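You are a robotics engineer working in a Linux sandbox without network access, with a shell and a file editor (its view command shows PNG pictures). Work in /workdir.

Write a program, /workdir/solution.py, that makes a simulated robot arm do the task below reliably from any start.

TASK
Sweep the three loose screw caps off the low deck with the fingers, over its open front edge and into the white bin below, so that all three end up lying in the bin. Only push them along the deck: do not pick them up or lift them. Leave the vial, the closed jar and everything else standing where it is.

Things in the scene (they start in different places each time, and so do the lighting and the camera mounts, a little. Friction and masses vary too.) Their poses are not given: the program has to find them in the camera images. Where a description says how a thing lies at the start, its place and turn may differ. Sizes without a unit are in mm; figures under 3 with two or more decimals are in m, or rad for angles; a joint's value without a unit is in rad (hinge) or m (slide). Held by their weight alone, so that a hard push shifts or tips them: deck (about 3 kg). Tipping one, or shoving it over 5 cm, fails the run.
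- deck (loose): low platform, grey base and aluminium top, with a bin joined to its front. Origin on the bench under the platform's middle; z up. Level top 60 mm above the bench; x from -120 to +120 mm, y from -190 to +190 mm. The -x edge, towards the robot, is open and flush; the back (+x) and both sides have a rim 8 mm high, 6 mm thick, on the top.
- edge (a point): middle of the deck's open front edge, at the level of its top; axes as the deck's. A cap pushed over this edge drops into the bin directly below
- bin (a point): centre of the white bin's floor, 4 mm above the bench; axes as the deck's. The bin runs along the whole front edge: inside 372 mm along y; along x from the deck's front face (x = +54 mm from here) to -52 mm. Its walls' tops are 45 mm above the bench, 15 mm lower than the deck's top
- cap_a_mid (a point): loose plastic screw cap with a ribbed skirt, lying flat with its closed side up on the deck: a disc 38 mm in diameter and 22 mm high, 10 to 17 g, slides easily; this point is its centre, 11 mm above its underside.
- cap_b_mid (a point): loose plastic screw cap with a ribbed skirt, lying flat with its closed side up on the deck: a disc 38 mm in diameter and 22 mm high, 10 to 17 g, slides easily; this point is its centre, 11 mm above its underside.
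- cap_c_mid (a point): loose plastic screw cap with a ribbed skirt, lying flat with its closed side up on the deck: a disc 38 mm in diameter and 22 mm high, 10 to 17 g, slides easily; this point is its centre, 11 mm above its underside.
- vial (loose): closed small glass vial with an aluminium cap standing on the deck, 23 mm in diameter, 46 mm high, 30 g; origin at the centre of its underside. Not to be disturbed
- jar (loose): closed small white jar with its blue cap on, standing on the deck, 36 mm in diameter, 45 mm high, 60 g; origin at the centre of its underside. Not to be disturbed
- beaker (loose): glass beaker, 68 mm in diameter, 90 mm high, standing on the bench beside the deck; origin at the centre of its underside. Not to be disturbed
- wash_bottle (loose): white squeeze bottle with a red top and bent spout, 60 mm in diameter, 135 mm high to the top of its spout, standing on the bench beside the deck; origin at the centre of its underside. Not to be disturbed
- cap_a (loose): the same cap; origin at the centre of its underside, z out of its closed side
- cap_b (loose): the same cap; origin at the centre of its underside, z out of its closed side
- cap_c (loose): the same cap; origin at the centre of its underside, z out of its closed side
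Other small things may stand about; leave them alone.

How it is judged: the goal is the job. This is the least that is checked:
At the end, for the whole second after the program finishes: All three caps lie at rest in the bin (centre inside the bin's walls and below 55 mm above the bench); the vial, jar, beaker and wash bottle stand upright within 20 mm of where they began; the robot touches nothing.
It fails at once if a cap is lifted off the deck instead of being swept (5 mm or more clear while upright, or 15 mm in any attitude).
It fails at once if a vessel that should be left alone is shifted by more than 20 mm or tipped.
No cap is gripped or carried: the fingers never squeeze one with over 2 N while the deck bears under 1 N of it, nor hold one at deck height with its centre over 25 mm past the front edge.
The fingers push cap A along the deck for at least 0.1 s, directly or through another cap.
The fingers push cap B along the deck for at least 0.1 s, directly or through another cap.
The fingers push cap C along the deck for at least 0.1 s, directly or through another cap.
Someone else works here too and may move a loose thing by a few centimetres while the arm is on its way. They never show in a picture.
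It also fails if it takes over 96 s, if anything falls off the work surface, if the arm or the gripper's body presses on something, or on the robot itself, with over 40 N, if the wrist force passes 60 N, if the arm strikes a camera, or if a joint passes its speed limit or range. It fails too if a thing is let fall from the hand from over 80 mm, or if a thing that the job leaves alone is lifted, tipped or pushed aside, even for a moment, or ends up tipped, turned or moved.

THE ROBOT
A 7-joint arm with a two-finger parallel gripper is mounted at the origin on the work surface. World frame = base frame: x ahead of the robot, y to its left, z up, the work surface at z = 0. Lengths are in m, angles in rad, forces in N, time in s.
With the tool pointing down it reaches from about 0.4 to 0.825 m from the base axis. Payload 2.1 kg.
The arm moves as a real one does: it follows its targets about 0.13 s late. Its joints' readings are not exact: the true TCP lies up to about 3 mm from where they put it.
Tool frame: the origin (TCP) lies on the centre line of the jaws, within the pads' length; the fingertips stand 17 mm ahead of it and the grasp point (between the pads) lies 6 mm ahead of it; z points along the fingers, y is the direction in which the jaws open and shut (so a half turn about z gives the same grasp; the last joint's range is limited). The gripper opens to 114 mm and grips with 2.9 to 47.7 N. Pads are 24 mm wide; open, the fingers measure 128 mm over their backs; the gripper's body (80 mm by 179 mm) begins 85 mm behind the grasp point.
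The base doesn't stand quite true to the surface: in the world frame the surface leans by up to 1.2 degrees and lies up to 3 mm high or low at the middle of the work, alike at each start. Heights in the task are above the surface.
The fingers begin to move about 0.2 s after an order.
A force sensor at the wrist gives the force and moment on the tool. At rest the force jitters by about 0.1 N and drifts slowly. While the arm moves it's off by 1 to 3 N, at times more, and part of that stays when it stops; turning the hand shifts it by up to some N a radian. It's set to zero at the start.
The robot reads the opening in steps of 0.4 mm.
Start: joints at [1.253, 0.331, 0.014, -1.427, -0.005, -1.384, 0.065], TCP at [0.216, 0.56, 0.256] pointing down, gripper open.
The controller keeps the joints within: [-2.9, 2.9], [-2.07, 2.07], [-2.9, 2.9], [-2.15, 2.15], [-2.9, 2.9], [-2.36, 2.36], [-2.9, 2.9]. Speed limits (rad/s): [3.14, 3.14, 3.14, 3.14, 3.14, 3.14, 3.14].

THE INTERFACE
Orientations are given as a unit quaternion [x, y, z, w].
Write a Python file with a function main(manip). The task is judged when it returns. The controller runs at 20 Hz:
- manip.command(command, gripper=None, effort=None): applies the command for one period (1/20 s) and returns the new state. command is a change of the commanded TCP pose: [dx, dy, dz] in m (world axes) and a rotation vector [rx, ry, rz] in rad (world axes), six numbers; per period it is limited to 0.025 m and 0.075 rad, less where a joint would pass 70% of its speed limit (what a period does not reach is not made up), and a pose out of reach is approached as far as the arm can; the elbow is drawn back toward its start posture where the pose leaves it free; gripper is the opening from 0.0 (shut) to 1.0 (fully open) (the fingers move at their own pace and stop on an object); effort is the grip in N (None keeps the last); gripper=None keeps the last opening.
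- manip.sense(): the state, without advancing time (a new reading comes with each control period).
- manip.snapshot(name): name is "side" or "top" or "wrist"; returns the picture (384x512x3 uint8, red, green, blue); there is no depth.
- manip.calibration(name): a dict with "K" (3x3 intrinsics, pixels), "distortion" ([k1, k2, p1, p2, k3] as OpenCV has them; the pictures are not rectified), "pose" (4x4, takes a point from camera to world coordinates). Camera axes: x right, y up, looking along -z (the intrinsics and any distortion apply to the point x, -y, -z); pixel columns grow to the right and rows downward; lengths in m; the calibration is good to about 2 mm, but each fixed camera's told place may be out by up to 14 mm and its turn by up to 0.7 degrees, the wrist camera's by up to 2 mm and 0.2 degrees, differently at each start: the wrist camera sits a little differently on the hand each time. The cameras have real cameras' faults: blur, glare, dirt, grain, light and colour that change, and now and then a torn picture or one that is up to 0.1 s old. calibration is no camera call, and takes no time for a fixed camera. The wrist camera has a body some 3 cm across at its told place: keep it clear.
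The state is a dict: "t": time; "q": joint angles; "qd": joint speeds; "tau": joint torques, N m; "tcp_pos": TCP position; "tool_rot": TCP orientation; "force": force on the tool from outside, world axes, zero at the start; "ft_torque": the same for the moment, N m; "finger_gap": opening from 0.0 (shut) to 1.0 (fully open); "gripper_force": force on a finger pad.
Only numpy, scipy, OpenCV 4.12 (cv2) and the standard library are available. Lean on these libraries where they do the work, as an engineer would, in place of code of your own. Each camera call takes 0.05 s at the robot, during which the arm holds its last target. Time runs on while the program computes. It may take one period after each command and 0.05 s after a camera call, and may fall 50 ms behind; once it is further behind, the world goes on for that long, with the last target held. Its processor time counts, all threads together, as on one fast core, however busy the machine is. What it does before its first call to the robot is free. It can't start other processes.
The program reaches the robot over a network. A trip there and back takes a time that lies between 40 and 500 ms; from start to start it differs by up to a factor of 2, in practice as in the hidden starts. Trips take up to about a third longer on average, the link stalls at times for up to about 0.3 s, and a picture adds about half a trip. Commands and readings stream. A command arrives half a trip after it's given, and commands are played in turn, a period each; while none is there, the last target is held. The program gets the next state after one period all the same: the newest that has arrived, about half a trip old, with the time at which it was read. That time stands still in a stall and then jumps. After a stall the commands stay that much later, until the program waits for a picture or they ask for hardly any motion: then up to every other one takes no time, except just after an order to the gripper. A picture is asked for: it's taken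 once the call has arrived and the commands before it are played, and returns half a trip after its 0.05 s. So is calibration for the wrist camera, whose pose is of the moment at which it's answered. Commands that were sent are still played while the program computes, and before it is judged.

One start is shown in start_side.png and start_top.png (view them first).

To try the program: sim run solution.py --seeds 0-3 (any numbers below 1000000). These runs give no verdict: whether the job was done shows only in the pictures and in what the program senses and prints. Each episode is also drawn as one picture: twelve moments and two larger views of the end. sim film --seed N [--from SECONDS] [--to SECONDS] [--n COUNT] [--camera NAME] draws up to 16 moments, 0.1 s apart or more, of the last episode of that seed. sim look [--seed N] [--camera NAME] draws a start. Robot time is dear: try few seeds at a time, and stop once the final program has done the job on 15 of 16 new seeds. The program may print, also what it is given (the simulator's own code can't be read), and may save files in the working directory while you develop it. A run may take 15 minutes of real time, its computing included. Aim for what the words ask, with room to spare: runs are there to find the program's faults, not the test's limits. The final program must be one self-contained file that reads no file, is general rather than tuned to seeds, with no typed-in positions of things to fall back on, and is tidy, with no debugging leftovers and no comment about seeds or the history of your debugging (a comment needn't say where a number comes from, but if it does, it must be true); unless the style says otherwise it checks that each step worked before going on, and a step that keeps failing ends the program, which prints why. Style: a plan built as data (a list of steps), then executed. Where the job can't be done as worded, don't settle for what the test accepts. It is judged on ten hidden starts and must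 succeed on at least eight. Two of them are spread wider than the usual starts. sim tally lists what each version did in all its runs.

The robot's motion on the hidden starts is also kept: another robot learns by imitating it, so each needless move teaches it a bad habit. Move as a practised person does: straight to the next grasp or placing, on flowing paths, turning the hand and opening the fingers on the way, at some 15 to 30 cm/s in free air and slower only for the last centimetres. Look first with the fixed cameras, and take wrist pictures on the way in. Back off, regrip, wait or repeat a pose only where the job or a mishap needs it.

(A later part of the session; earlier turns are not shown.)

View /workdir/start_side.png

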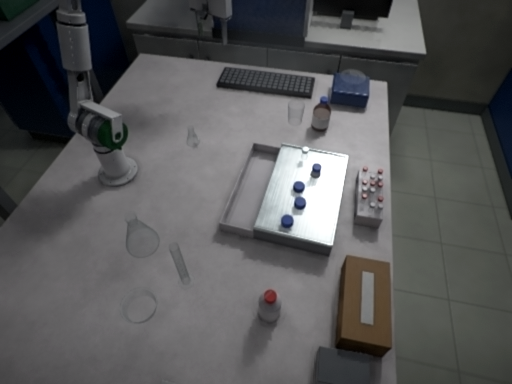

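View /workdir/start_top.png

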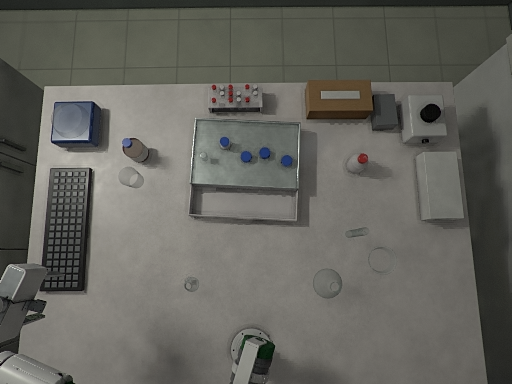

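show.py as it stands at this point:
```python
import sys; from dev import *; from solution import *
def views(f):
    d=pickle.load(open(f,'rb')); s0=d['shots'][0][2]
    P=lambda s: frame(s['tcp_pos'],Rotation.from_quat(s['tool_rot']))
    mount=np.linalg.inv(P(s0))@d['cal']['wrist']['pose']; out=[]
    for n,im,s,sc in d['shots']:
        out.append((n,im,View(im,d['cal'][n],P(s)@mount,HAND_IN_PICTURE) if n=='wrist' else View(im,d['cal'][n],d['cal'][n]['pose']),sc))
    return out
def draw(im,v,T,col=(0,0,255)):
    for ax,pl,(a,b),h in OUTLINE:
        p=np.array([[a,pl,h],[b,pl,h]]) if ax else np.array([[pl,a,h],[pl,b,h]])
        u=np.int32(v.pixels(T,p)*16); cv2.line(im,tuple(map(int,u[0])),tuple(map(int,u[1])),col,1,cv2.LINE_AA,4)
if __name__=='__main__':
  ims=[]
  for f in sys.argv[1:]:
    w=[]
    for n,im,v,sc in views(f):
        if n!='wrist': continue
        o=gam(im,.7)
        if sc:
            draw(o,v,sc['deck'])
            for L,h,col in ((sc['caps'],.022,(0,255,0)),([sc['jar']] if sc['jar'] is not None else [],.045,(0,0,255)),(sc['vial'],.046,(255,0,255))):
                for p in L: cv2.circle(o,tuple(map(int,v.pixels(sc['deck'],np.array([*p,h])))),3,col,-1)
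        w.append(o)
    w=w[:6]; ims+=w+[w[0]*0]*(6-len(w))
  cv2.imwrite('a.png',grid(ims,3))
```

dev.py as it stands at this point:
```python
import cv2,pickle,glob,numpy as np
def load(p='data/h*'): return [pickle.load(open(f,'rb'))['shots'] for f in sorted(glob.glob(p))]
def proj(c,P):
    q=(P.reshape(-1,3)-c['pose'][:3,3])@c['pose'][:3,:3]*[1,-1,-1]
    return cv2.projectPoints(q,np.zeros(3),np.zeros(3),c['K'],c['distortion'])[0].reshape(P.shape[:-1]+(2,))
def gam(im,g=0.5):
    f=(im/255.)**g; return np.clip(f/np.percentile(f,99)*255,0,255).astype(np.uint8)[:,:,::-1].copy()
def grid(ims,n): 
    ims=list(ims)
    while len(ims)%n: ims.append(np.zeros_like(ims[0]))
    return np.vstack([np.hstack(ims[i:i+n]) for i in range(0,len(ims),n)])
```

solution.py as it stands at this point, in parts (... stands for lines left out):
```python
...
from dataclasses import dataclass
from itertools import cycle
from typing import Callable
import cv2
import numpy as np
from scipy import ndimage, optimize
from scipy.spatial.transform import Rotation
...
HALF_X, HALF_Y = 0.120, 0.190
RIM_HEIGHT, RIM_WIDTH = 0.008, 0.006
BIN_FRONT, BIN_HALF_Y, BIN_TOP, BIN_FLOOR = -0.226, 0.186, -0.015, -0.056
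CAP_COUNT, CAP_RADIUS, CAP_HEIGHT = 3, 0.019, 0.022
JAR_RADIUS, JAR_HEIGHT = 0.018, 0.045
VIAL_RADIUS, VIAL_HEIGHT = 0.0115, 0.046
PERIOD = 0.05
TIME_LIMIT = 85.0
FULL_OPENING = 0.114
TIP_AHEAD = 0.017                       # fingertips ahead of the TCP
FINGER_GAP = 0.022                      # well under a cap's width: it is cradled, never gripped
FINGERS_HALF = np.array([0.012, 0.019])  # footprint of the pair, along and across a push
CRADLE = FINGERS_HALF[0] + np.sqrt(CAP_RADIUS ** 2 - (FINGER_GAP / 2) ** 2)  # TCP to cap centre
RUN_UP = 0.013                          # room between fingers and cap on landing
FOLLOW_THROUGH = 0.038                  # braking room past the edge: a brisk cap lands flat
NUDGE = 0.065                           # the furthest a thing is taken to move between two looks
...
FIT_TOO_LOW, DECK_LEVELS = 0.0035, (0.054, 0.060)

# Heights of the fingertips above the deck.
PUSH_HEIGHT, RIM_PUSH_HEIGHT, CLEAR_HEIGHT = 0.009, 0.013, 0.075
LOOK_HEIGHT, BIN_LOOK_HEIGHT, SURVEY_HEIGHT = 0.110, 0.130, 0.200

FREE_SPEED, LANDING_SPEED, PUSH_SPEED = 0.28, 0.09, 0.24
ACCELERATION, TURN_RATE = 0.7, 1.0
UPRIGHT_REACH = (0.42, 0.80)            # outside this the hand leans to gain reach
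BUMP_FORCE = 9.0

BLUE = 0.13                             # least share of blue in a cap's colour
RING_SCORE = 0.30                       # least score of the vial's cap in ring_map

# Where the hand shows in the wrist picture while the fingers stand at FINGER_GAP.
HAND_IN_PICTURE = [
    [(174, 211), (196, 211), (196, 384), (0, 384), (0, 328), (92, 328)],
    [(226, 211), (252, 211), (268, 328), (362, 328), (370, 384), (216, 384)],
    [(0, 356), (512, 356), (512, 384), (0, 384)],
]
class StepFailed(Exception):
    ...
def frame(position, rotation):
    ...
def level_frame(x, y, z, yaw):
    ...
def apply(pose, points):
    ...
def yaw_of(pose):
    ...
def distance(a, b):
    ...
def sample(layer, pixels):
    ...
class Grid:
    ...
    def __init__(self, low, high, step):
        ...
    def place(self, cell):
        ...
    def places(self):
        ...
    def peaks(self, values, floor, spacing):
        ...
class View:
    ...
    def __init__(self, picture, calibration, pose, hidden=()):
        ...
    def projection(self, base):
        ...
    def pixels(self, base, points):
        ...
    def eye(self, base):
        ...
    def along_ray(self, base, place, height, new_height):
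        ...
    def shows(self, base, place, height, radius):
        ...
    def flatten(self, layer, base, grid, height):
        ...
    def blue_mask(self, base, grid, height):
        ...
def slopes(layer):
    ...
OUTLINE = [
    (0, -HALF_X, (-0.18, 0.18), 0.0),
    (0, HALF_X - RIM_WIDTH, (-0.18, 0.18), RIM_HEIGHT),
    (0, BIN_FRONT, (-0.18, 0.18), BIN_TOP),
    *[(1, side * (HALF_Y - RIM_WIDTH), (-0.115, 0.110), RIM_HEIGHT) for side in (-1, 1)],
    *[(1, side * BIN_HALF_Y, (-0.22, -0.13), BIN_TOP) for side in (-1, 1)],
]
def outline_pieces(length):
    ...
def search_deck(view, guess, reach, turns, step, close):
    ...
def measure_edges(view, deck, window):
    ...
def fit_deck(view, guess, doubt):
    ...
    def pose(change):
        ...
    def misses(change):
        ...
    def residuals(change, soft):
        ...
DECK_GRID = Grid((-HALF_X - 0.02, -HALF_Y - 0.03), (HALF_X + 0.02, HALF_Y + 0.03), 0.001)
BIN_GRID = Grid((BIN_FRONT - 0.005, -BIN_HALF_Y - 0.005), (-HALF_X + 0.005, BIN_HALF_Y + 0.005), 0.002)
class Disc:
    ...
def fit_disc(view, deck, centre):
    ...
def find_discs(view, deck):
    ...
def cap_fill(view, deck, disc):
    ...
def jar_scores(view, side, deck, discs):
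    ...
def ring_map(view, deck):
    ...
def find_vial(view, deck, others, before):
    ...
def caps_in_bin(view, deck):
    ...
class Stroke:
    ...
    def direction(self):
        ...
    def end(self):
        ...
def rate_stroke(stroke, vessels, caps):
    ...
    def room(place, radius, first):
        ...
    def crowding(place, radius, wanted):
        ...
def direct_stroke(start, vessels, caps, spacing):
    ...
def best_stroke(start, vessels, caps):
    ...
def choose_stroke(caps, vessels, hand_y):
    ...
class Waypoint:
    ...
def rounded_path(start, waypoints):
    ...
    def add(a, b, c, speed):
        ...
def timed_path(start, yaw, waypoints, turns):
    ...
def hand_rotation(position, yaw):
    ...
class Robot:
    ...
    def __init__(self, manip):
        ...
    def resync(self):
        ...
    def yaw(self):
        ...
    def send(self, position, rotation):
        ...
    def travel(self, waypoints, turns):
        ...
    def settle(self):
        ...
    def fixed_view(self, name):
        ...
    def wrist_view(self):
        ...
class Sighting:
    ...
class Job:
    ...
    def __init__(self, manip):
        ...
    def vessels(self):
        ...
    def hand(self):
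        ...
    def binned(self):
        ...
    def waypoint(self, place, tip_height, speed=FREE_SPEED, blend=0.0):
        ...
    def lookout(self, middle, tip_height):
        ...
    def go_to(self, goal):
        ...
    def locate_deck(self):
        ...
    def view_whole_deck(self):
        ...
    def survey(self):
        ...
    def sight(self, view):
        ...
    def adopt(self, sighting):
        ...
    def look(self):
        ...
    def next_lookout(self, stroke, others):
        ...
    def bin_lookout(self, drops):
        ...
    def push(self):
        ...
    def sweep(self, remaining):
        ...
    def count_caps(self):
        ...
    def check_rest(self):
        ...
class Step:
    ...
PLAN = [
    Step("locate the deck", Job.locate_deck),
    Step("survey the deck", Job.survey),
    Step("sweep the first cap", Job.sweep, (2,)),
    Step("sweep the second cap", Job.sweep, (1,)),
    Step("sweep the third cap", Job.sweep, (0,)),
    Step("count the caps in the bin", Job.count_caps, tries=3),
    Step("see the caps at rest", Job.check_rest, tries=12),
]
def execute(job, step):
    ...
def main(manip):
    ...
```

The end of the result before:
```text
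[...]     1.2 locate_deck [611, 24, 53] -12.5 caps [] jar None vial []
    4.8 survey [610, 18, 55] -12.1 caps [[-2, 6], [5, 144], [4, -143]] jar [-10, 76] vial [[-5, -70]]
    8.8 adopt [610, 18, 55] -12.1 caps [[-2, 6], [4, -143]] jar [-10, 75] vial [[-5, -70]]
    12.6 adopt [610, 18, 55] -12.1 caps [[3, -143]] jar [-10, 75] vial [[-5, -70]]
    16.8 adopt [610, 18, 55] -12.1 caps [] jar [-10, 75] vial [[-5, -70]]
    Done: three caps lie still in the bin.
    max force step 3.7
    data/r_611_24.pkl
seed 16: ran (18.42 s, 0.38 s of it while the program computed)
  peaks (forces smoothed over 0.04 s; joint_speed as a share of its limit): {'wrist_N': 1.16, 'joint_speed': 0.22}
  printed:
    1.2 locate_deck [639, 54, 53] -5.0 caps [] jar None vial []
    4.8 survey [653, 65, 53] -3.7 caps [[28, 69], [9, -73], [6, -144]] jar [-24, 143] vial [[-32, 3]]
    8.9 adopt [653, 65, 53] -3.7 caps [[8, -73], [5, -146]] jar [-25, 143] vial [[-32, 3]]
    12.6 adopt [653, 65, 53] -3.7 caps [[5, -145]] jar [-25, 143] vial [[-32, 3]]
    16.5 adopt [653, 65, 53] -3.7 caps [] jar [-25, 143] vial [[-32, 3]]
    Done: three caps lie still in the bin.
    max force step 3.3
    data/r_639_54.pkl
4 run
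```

```bash
cd /workdir; python3 -c "
from show import *
cv2.imwrite('a.png',grid([gam(views('data/r_%s.pkl'%f)[-1][1],.7) for f in ['593_147','663_66','611_24','639_54']],2))"; sim film --seed 15 --from 6.4 --to 7.9 --n 16 --camera wrist
```

View /workdir/a.png

```text
picture: /workdir/pics/part_1_15.png
```

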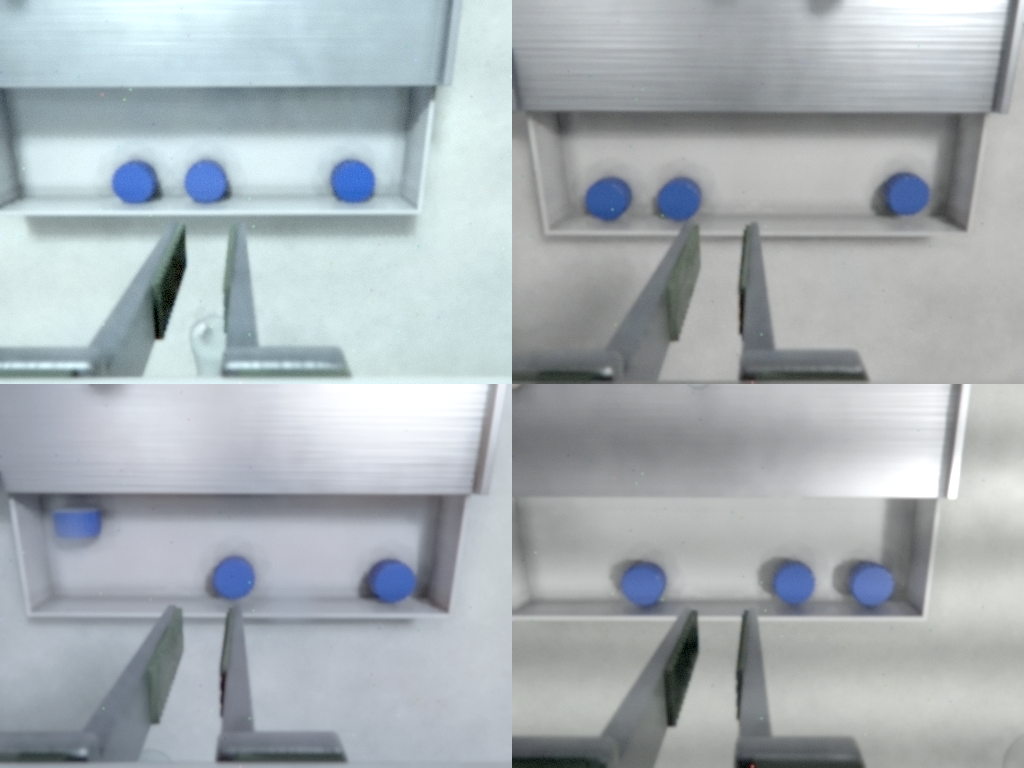

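```bash
cd /workdir; sim film --seed 16 --from 7.2 --to 8.0 --n 9 --camera wrist
```

View /workdir/pics/part_1_15.png

```text
picture: /workdir/pics/part_2_16.png
```

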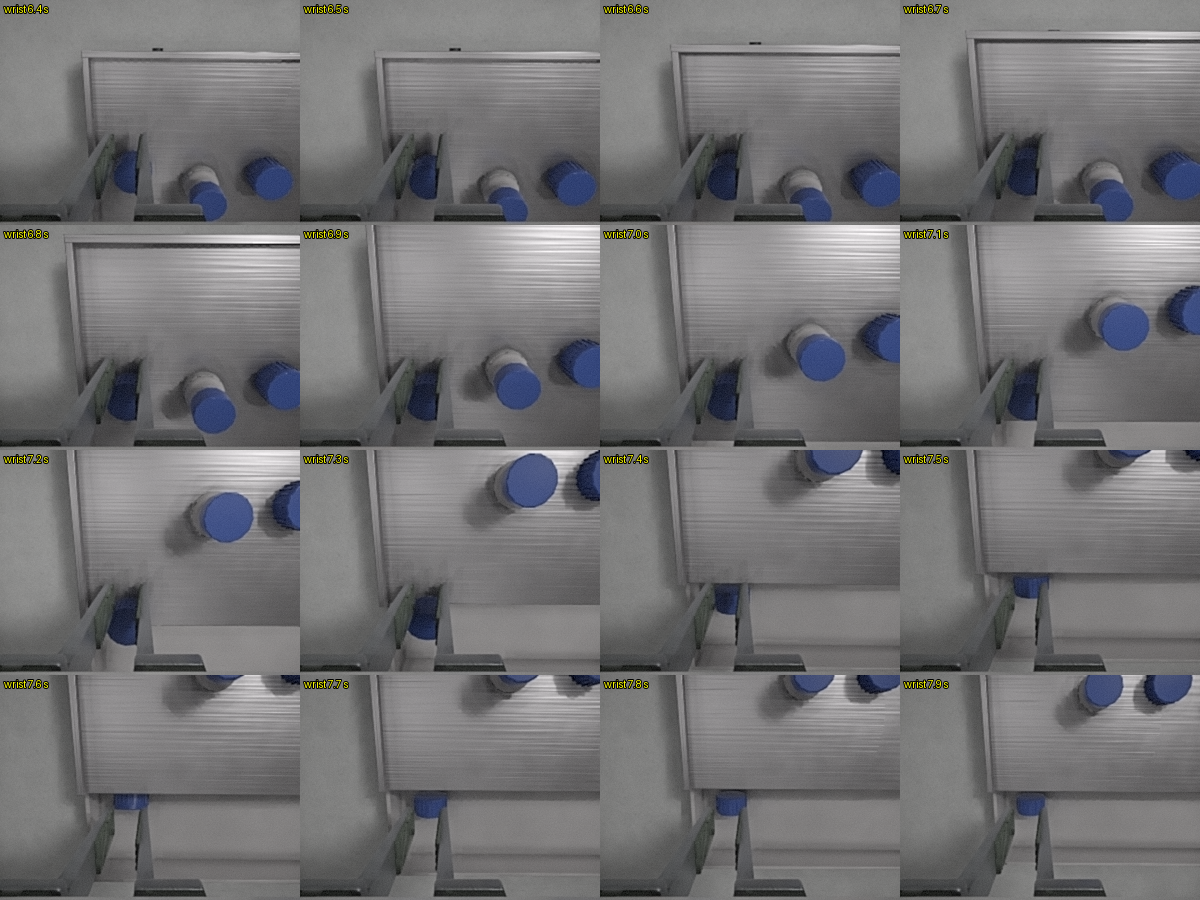

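View /workdir/pics/part_2_16.png

```bash
cd /workdir; sed -n '/^class Job/,$p' solution.py; awk 'length>120' solution.py; sim tally
```

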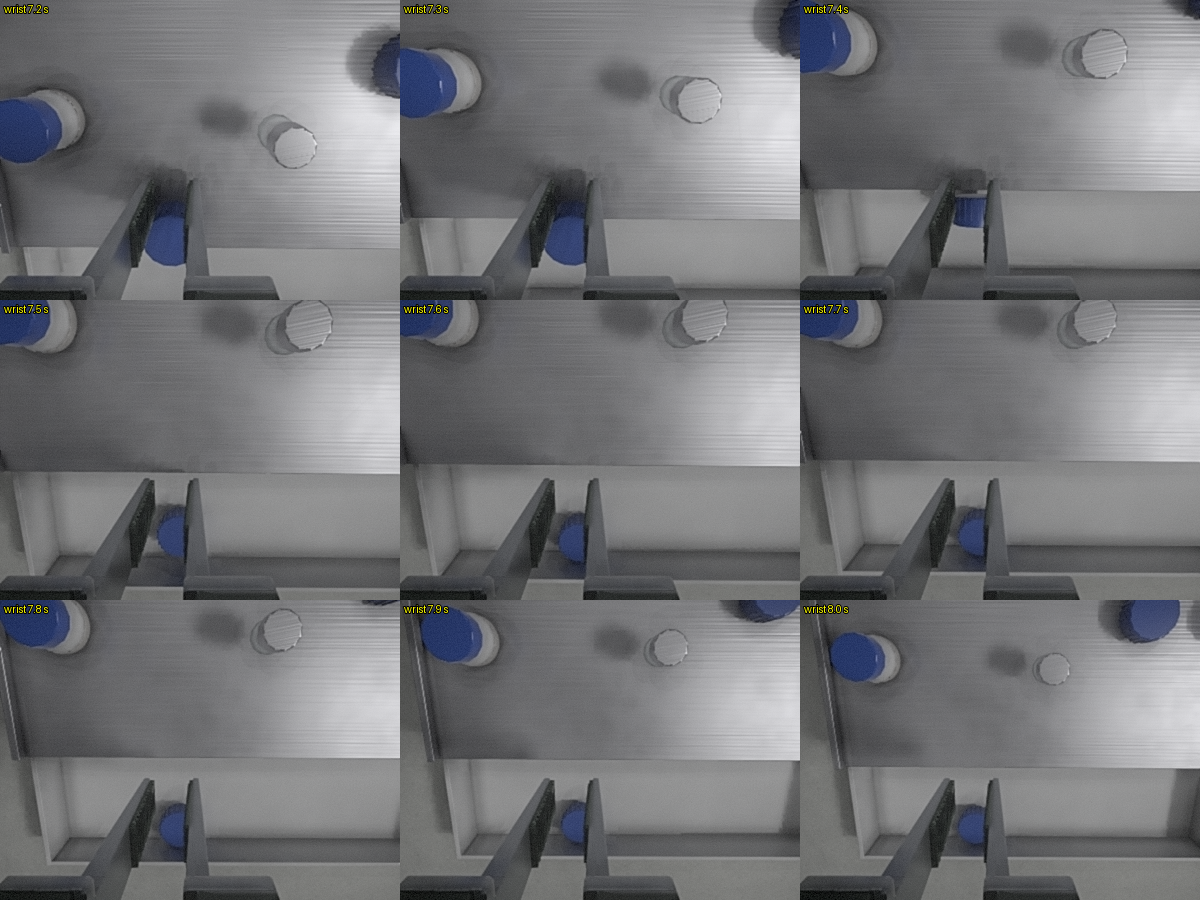

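```text
class Job:
    """What is known of the scene, in the deck's frame, and the actions that the plan is made of."""

    def __init__(self, manip):
        self.robot = Robot(manip)
        self.deck = self.side = self.view = self.jar = None
        self.caps, self.vial, self.drops = [], [], []
        # A survey that fails twice is repeated from a little aside, which moves the glare.
        self.survey_aims = cycle([(0, 0), (0, 0), (-0.025, 0.025), (0.02, -0.025)])

    @property
    def vessels(self):
        return [(self.jar, JAR_RADIUS)] + [(place, VIAL_RADIUS) for place in self.vial]

    @property
    def hand(self):
        return apply(np.linalg.inv(self.deck), self.robot.position)

    @property
    def binned(self):
        return caps_in_bin(self.view, self.deck)

    def waypoint(self, place, tip_height, speed=FREE_SPEED, blend=0.0):
        rise = np.clip(self.deck[2, 3] + FIT_TOO_LOW, *DECK_LEVELS) - self.deck[2, 3]
        return Waypoint(apply(self.deck, [*place, tip_height + TIP_AHEAD + rise]), speed, blend)

    def lookout(self, middle, tip_height):
        """The waypoint from which the wrist camera has `middle` in the clear part of its picture."""
        camera = self.robot.mount[:2, 3] * (1, -1)
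        return self.waypoint(np.add(middle, (0.1 * tip_height + 0.012, 0)) - camera, tip_height)

    def go_to(self, goal):
        """Move through free air to a lookout, squaring the hand with the deck on the way."""
        if distance(goal.position, self.robot.position) < 0.01:
            return
        if not self.robot.travel([goal], [(0, 0, yaw_of(self.deck) - self.robot.yaw)]):
            raise StepFailed("the hand bumped into something in free air")
        self.robot.settle()

    def locate_deck(self):
        """Find the deck roughly, anywhere in the arm's reach."""
        top, self.side = self.robot.fixed_view("top"), self.robot.fixed_view("side")
        middle = level_frame(np.mean(UPRIGHT_REACH), 0, np.mean(DECK_LEVELS) - FIT_TOO_LOW, 0)
        deck, strength = search_deck(top, middle, (0.2, 0.32), np.radians(np.arange(-45, 46, 2.5)), 0.004, close=False)
        blue_area = top.blue_mask(deck, DECK_GRID, CAP_HEIGHT).sum() * DECK_GRID.step ** 2
        if strength < 0.25 or blue_area < np.pi * CAP_RADIUS ** 2:
            raise StepFailed("the top camera shows no deck with caps on it")
        self.deck = deck

    def view_whole_deck(self):
        """From above the deck, fix its pose; return the picture."""
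        self.go_to(self.lookout(next(self.survey_aims), SURVEY_HEIGHT))
        view = self.robot.wrist_view()
        deck, _ = search_deck(view, self.deck, (0.08, 0.08), np.radians(np.arange(-10, 11, 2)), 0.0025, close=True)
        deck, agreeing = fit_deck(view, deck, (0.02, 0.02, 0.008, 0.012, 0.012, 0.03))
        if agreeing < 18:
            raise StepFailed("the deck's edges are not clear in the wrist picture")
        self.deck = deck
        return view

    def survey(self):
        """Fix the deck and tell the caps, the jar and the vial apart."""
        view = self.view_whole_deck()
        discs = find_discs(view, self.deck)
        if len(discs) != CAP_COUNT + 1:
            raise StepFailed(f"{len(discs)} blue tops show on the deck, not three caps and a jar")
        scores = jar_scores(view, self.side, self.deck, discs)
        if np.diff(np.sort(scores))[-1] < 1:
            self.side = self.robot.fixed_view("side")
            raise StepFailed("the jar cannot be told from the caps")
        self.jar = view.along_ray(self.deck, discs.pop(scores.argmax()).centre, CAP_HEIGHT, JAR_HEIGHT)
        self.caps = [disc.centre for disc in discs]
        self.vial = find_vial(view, self.deck, self.caps + [self.jar], [])

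    def sight(self, view):
        """Pair the blue tops in a picture with the jar and the caps as they are known."""
        tops = [disc.centre for disc in find_discs(view, self.deck)]
        known = np.array([view.along_ray(self.deck, self.jar, JAR_HEIGHT, CAP_HEIGHT)] + self.caps)
        in_view = np.array([view.shows(self.deck, place, CAP_HEIGHT, CAP_RADIUS) for place in known])
        gaps = distance(known[:, None], np.reshape(tops, (1, -1, 2)))
        pairs = optimize.linear_sum_assignment(np.minimum(gaps - NUDGE * (1 + in_view[:, None]), 0))
        pairs = {i: j for i, j in zip(*pairs) if gaps[i, j] < NUDGE}
        absent = [i for i in range(len(known)) if i not in pairs]
        return Sighting(
            view=view,
            jar=view.along_ray(self.deck, tops[pairs[0]], CAP_HEIGHT, JAR_HEIGHT) if 0 in pairs else self.jar,
            caps=[top for j, top in enumerate(tops) if j != pairs.get(0)]
            + [known[i] for i in absent if i and not in_view[i]],
            missing=in_view[absent].any(),
            all_shifted=bool(pairs) and min(gaps[pair] for pair in pairs.items()) > 0.012)

    def adopt(self, sighting):
        self.view, self.jar, self.caps = sighting.view, sighting.jar, sighting.caps
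        self.vial = find_vial(self.view, self.deck, self.caps + [self.jar], self.vial)

    def look(self):
        """Bring the scene up to date from a wrist picture; what is out of view stays as it was."""
        sighting = self.sight(self.robot.wrist_view())
        if sighting.missing or sighting.all_shifted:
            sighting = self.sight(self.robot.wrist_view())
        if sighting.all_shifted:  # the deck itself may have been moved
            sighting = self.sight(self.view_whole_deck())
        self.adopt(sighting)

    def next_lookout(self, stroke, others):
        """Where to look from after a stroke: at its lane and the next cap, or at last into the bin."""
        if not stroke.to_bin:
            return self.lookout((stroke.start + stroke.end) / 2, LOOK_HEIGHT)
        if others:
            following = others[choose_stroke(others, self.vessels, stroke.end[1])[0]]
            return self.lookout((following[0], (following[1] + stroke.end[1]) / 2), LOOK_HEIGHT)
        return self.bin_lookout(self.drops + [stroke.end[1]])

    def bin_lookout(self, drops):
        return self.lookout((-HALF_X, (min(drops) + max(drops)) / 2), BIN_LOOK_HEIGHT)

    def push(self):
        """In one motion: come down behind a cap, push it, and rise to the next lookout. Returns the stroke."""
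        index, stroke = choose_stroke(self.caps, self.vessels, self.hand[1])
        if stroke.clearance < -0.002:
            self.look()
            raise StepFailed("no push keeps clear of the jar and the vial")
        others = self.caps[:index] + self.caps[index + 1:]
        landing = stroke.start - (CRADLE + RUN_UP) * stroke.direction
        finish = stroke.end - CRADLE * stroke.direction
        height = RIM_PUSH_HEIGHT if stroke.near_rim else PUSH_HEIGHT
        path = [self.waypoint(landing, CLEAR_HEIGHT, FREE_SPEED, 0.045),
                self.waypoint(landing, CAP_HEIGHT + 0.008, FREE_SPEED, 0.002),
                self.waypoint(landing, height, LANDING_SPEED, 0.008),
                self.waypoint(finish + 0.003 * stroke.direction, height, PUSH_SPEED, 0.006),
                self.waypoint(finish - 0.012 * stroke.direction, CLEAR_HEIGHT, FREE_SPEED, 0.03),
                self.next_lookout(stroke, others)]
        # Either side of the fingers can push, so the hand never turns more than a quarter.
        skew = (stroke.heading + np.pi / 2) % np.pi - np.pi / 2
        smooth = self.robot.travel(path, [(0, 0, yaw_of(self.deck) + skew - self.robot.yaw), (5, 5, -skew)])
        if not smooth:
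            self.go_to(self.lookout(stroke.start, LOOK_HEIGHT))
            self.look()
            raise StepFailed("the fingers bumped into something")
        if stroke.to_bin:
            self.drops.append(stroke.end[1])
        self.caps = others if stroke.to_bin else others + [stroke.end]
        self.robot.settle()
        self.look()
        return stroke

    def sweep(self, remaining):
        """Sweep a cap off, so that no more than `remaining` are left on the deck."""
        for _ in range(2):  # a blocked cap is first pushed aside
            if len(self.caps) <= remaining or self.push().to_bin:
                break
        if len(self.caps) > remaining:
            raise StepFailed(f"{len(self.caps)} caps are still on the deck")

    def count_caps(self):
        """See all the caps in the bin; if one is missing, search the deck and sweep it off."""
        if len(self.binned) < CAP_COUNT:
            self.view = self.robot.wrist_view()
        if len(self.binned) < CAP_COUNT:
            self.adopt(self.sight(self.view_whole_deck()))
            if self.caps:
                self.sweep(0)
            else:
                self.go_to(self.bin_lookout([0]))
                self.view = self.robot.wrist_view()
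        if len(self.binned) < CAP_COUNT:
            raise StepFailed(f"only {len(self.binned)} caps show in the bin")

    def check_rest(self):
        """Compare two pictures of the bin: a cap that landed on its rim may roll for a while."""
        before = self.binned
        self.view = self.robot.wrist_view()
        after = self.binned
        if len(after) < CAP_COUNT or len(after) != len(before):
            raise StepFailed("the two pictures do not show the same caps")
        shifts = after - before
        if distance(shifts, np.median(shifts, axis=0)).max() > 0.003:  # a common shift is the camera's
            raise StepFailed("a cap is still moving")


@dataclass
class Step:
    name: str
    action: Callable
    arguments: tuple = ()
    tries: int = 4


PLAN = [
    Step("locate the deck", Job.locate_deck),
    Step("survey the deck", Job.survey),
    Step("sweep the first cap", Job.sweep, (2,)),
    Step("sweep the second cap", Job.sweep, (1,)),
    Step("sweep the third cap", Job.sweep, (0,)),
    Step("count the caps in the bin", Job.count_caps, tries=3),
    Step("see the caps at rest", Job.check_rest, tries=12),
]


def execute(job, step):
    """Try a step until it works; False if it keeps failing or time runs out."""
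    for _ in range(step.tries):
        if job.robot.manip.sense()["t"] > TIME_LIMIT:
            print(f"{step.name}: out of time")
            return False
        try:
            step.action(job, *step.arguments)
            return True
        except StepFailed as reason:
            print(f"{step.name}: {reason}")
    return False


def main(manip):
    job = Job(manip)
    for step in PLAN:
        if not execute(job, step):
            print(f"Stopped: could not {step.name}.")
            return
    print("Done: three caps lie still in the bin.")
version 1, grab.py: 1 runs, on seeds 0; peak wrist force 0 N, highest fall 0 mm, largest shift of a thing to be left alone 0 mm
version 2, grab.py: 6 runs, on seeds 0-5; peak wrist force 3 N, highest fall 0 mm, largest shift of a thing to be left alone 0 mm
version 3, rec.py: 2 runs, on seeds 0-1; peak wrist force 1 N, highest fall 19 mm, largest shift of a thing to be left alone 0 mm
version 4, touch.py: 2 runs, on seeds 2,5; peak wrist force 12 N, highest fall 0 mm, largest shift of a thing to be left alone 0 mm
version 5, rec.py: 2 runs, on seeds 3-4; peak wrist force 1 N, highest fall 18 mm, largest shift of a thing to be left alone 0 mm
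version 6, rec.py: 6 runs, on seeds 6-11; peak wrist force 3 N, highest fall 21 mm, largest shift of a thing to be left alone 0 mm
version 7, f1.py: 1 runs, on seeds 12; peak wrist force 1 N, highest fall 17 mm, largest shift of a thing to be left alone 0 mm
version 8, f2.py: 1 runs, on seeds 13; peak wrist force 24 N, highest fall 17 mm, largest shift of a thing to be left alone 0 mm
version 9, rec.py: 4 runs, on seeds 7,14-16; peak wrist force 1 N, highest fall 23 mm, largest shift of a thing to be left alone 0 mm
The program as it stands hasn't run.
```

```bash
cd /workdir; python3 - <<'E'
s=open('solution.py').read()
def rep(a,b):
    global s
    assert s.count(a)==1,a
    s=s.replace(a,b)
rep("UPRIGHT_REACH = (0.42, 0.80)","UPRIGHT_REACH = (0.42, 0.78)")
rep('''        self.caps, self.vial, self.drops = [], [], []
''','''        self.caps, self.vial = [], []
        self.swept = []  # the strokes made into the bin
''')
rep('''        in_view = np.array([view.shows(self.deck, place, CAP_HEIGHT, CAP_RADIUS) for place in known])
''','''        in_view = [view.shows(self.deck, place, CAP_HEIGHT, CAP_RADIUS) for place in known]
        # A cap that a stroke has missed pairs with its own old place, not with a neighbour's.
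        known = np.array(known + [stroke.start for stroke in self.swept])
        in_view = np.array(in_view + [False] * len(self.swept))
''')
rep("known = np.array([view.along_ray(self.deck, self.jar, JAR_HEIGHT, CAP_HEIGHT)] + self.caps)","known = [view.along_ray(self.deck, self.jar, JAR_HEIGHT, CAP_HEIGHT)] + self.caps")
rep("absent = [i for i in range(len(known)) if","absent = [i for i in range(1 + len(self.caps)) if")
rep("self.bin_lookout(self.drops + [stroke.end[1]])","self.bin_lookout([swept.end[1] for swept in self.swept + [stroke]])")
rep("self.drops.append(stroke.end[1])","self.swept.append(stroke)")
rep('''    def bin_lookout(self, drops):
''','''    def bin_lookout(self, drops):
        """The lookout over the part of the bin that holds the given places along its length."""
''')
rep('''    def waypoint(self, place, tip_height, speed=FREE_SPEED, blend=0.0):
''','''    def waypoint(self, place, tip_height, speed=FREE_SPEED, blend=0.0):
        """The waypoint that puts the fingertips at `tip_height` above `place` on the deck."""
''')
open('solution.py','w').write(s)
import pickle,numpy as np
from scipy.spatial.transform import Rotation as R
d=pickle.load(open('data/r_587_181.pkl','rb'))
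A=[];b=[]
for c,st in d['log']:
    p=st['tcp_pos']; z=R.from_quat(st['tool_rot']).apply([0,0,1]); A.append((*p,*z,st['q'][3]))
A=np.array(A)
from scipy.optimize import least_squares
f=least_squares(lambda x: np.linalg.norm(A[:,:3]-x[0]*A[:,3:6]-[0,0,x[1]],axis=1)-x[2]*np.cos(A[:,6]/2),[.35,.27,.92]); print(f.x,np.abs(f.fun).max())
E
sim run solution.py --seeds 100-107
```

```text
[0.3214289  0.17461308 0.94729737] 0.011450250867290568
seed 100: ran (18.87 s, 0.27 s of it while the program computed)
  peaks (forces smoothed over 0.04 s; joint_speed as a share of its limit): {'wrist_N': 1.12, 'joint_speed': 0.21}
  printed:
    Done: three caps lie still in the bin.
seed 101: ran (17.42 s, 0.32 s of it while the program computed)
  peaks (forces smoothed over 0.04 s; joint_speed as a share of its limit): {'wrist_N': 1.08, 'joint_speed': 0.21}
  printed:
    Done: three caps lie still in the bin.
seed 102: ran (19.62 s, 0.29 s of it while the program computed)
  peaks (forces smoothed over 0.04 s; joint_speed as a share of its limit): {'wrist_N': 2.27, 'joint_speed': 0.22}
  printed:
    Done: three caps lie still in the bin.
seed 103: ran (19.46 s, 0.37 s of it while the program computed)
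  peaks (forces smoothed over 0.04 s; joint_speed as a share of its limit): {'wrist_N': 1.09, 'joint_speed': 0.2}
  printed:
    Done: three caps lie still in the bin.
seed 104: ran (20.07 s, 0.37 s of it while the program computed)
  peaks (forces smoothed over 0.04 s; joint_speed as a share of its limit): {'wrist_N': 1.22, 'joint_speed': 0.2}
  printed:
    Done: three caps lie still in the bin.
seed 105: ran (19.2 s, 0.38 s of it while the program computed)
  peaks (forces smoothed over 0.04 s; joint_speed as a share of its limit): {'wrist_N': 1.55, 'joint_speed': 0.21}
  printed:
    Done: three caps lie still in the bin.
seed 106: ran (18.75 s, 0.27 s of it while the program computed)
  peaks (forces smoothed over 0.04 s; joint_speed as a share of its limit): {'wrist_N': 2.67, 'joint_speed': 0.22}
  printed:
    Done: three caps lie still in the bin.
seed 107: ran (18.51 s, 0.34 s of it while the program computed)
  peaks (forces smoothed over 0.04 s; joint_speed as a share of its limit): {'wrist_N': 1.17, 'joint_speed': 0.22}
  printed:
    Done: three caps lie still in the bin.
seed 100 drawn, picture: /workdir/pics/film_33_100.png
seed 101 drawn, picture: /workdir/pics/film_33_101.png
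seed 102 drawn, picture: /workdir/pics/film_33_102.png
seed 103 drawn, picture: /workdir/pics/film_33_103.png
seed 104 drawn, picture: /workdir/pics/film_33_104.png
seed 105 drawn, picture: /workdir/pics/film_33_105.png
seed 106 drawn, picture: /workdir/pics/film_33_106.png
seed 107 drawn, picture: /workdir/pics/film_33_107.png
8 run
```

```bash
cd /workdir; cat > ends.py <<'E'
import sys; from dev import *
cv2.imwrite('a.png',grid([cv2.resize(cv2.imread(glob.glob('pics/film_*_%d.png'%s)[0])[675:],None,fx=.75,fy=.75,interpolation=cv2.INTER_AREA) for s in range(int(sys.argv[1]),int(sys.argv[1])+8)],2))
E
python3 ends.py 100
```

View /workdir/a.png

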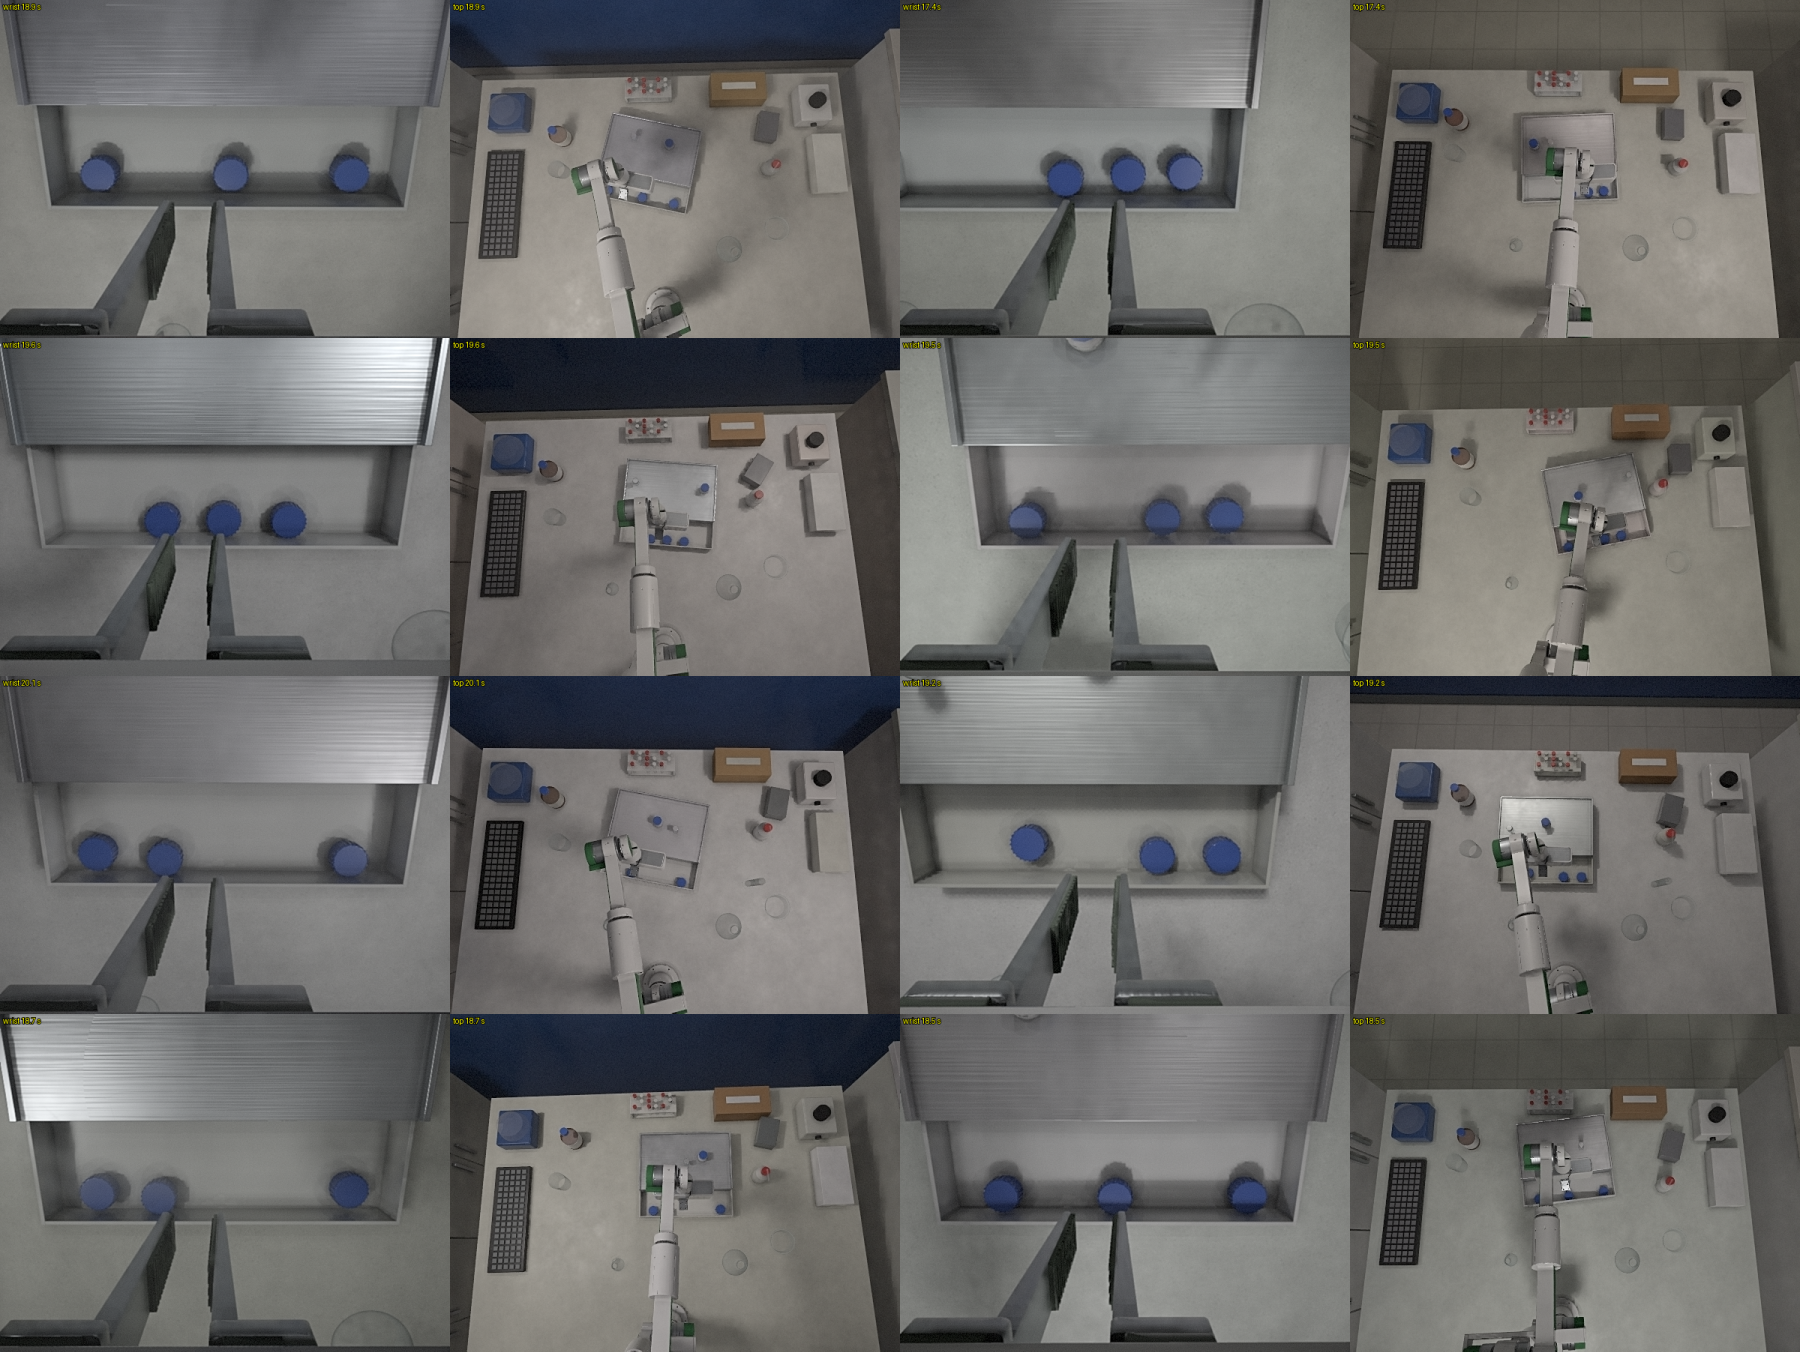

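```bash
cd /workdir; sim run solution.py --seeds 108-115 | grep -v drawn; python3 ends.py 108; sim tally | tail -2
```

View /workdir/a.png

```text
seed 108: ran (17.13 s, 0.38 s of it while the program computed)
  peaks (forces smoothed over 0.04 s; joint_speed as a share of its limit): {'wrist_N': 1.12, 'joint_speed': 0.2}
  printed:
    Done: three caps lie still in the bin.
seed 109: ran (17.49 s, 0.4 s of it while the program computed)
  peaks (forces smoothed over 0.04 s; joint_speed as a share of its limit): {'wrist_N': 1.19, 'joint_speed': 0.22}
  printed:
    Done: three caps lie still in the bin.
seed 110: ran (18.72 s, 0.33 s of it while the program computed)
  peaks (forces smoothed over 0.04 s; joint_speed as a share of its limit): {'wrist_N': 1.2, 'joint_speed': 0.22}
  printed:
    Done: three caps lie still in the bin.
seed 111: ran (17.86 s, 0.34 s of it while the program computed)
  peaks (forces smoothed over 0.04 s; joint_speed as a share of its limit): {'wrist_N': 1.41, 'joint_speed': 0.22}
  printed:
    Done: three caps lie still in the bin.
seed 112: ran (19.39 s, 0.31 s of it while the program computed)
  peaks (forces smoothed over 0.04 s; joint_speed as a share of its limit): {'wrist_N': 1.2, 'joint_speed': 0.21}
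  printed:
    Done: three caps lie still in the bin.
seed 113: ran (17.83 s, 0.33 s of it while the program computed)
  peaks (forces smoothed over 0.04 s; joint_speed as a share of its limit): {'wrist_N': 1.54, 'joint_speed': 0.2}
  printed:
    Done: three caps lie still in the bin.
seed 114: ran (18.15 s, 0.37 s of it while the program computed)
  peaks (forces smoothed over 0.04 s; joint_speed as a share of its limit): {'wrist_N': 1.16, 'joint_speed': 0.19}
  printed:
    Done: three caps lie still in the bin.
seed 115: ran (18.12 s, 0.31 s of it while the program computed)
  peaks (forces smoothed over 0.04 s; joint_speed as a share of its limit): {'wrist_N': 1.21, 'joint_speed': 0.22}
  printed:
    Done: three caps lie still in the bin.
8 run
version 9, rec.py: 4 runs, on seeds 7,14-16; peak wrist force 1 N, highest fall 23 mm, largest shift of a thing to be left alone 0 mm
version 10, solution.py as it stands: 16 runs, on seeds 100-115; peak wrist force 3 N, highest fall 22 mm, largest shift of a thing to be left alone 0 mm
```

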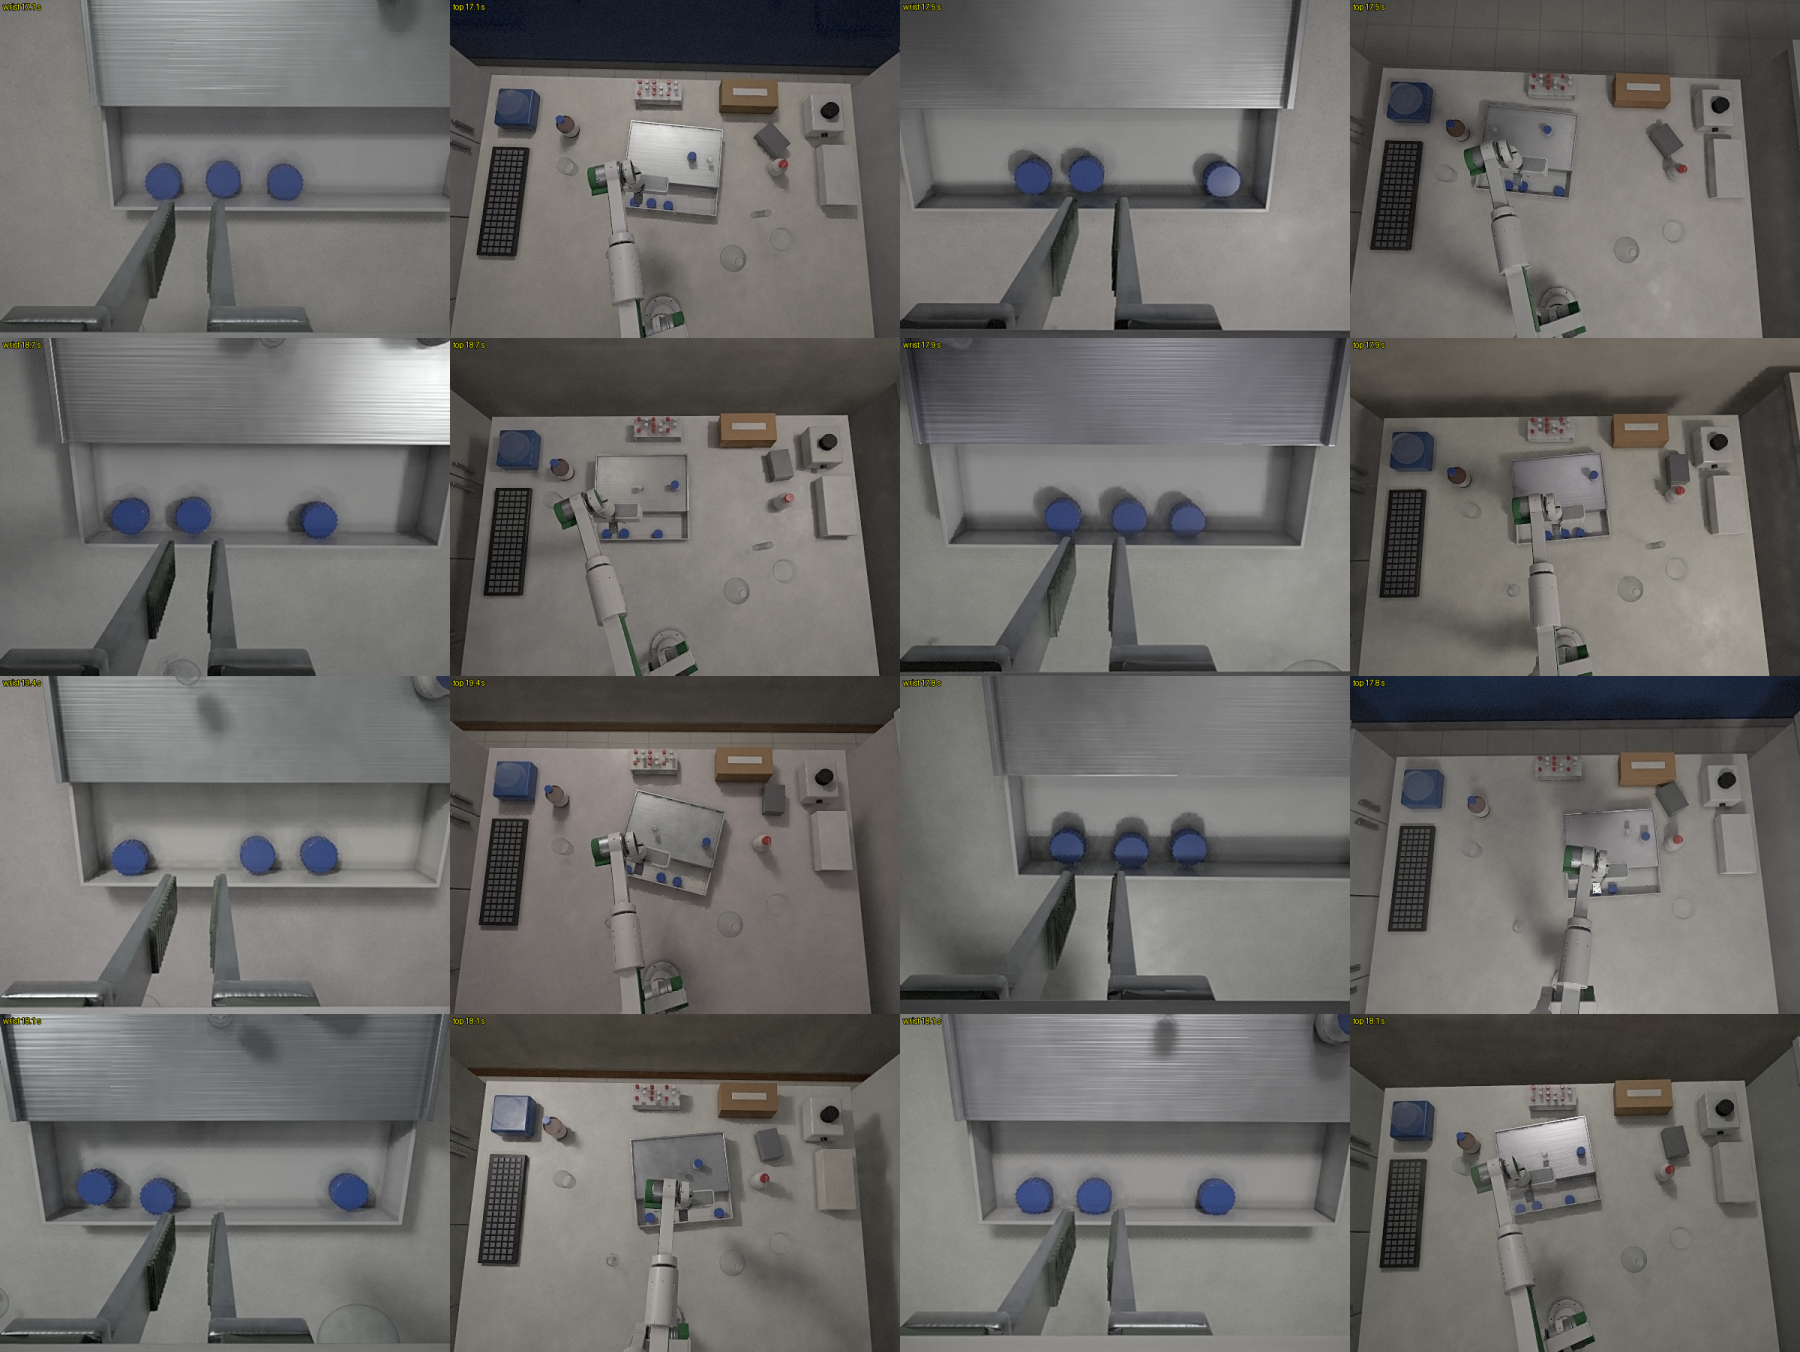

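```bash
cd /workdir; mkdir -p dev && mv t[0-9]*.py track.py touch.py f1.py f2.py rec.py grab.py percep.py dev.py show.py ends.py wrap.txt a.png b.png data dev/; rm -rf __pycache__; ls; grep -n -i -E "seed|open\(|pickle|debug" solution.py; sim tally | tail -1
```

```text
dev
pics
solution.py
start_side.png
start_top.png
version 10, solution.py as it stands: 16 runs, on seeds 100-115; peak wrist force 3 N, highest fall 22 mm, largest shift of a thing to be left alone 0 mm
```

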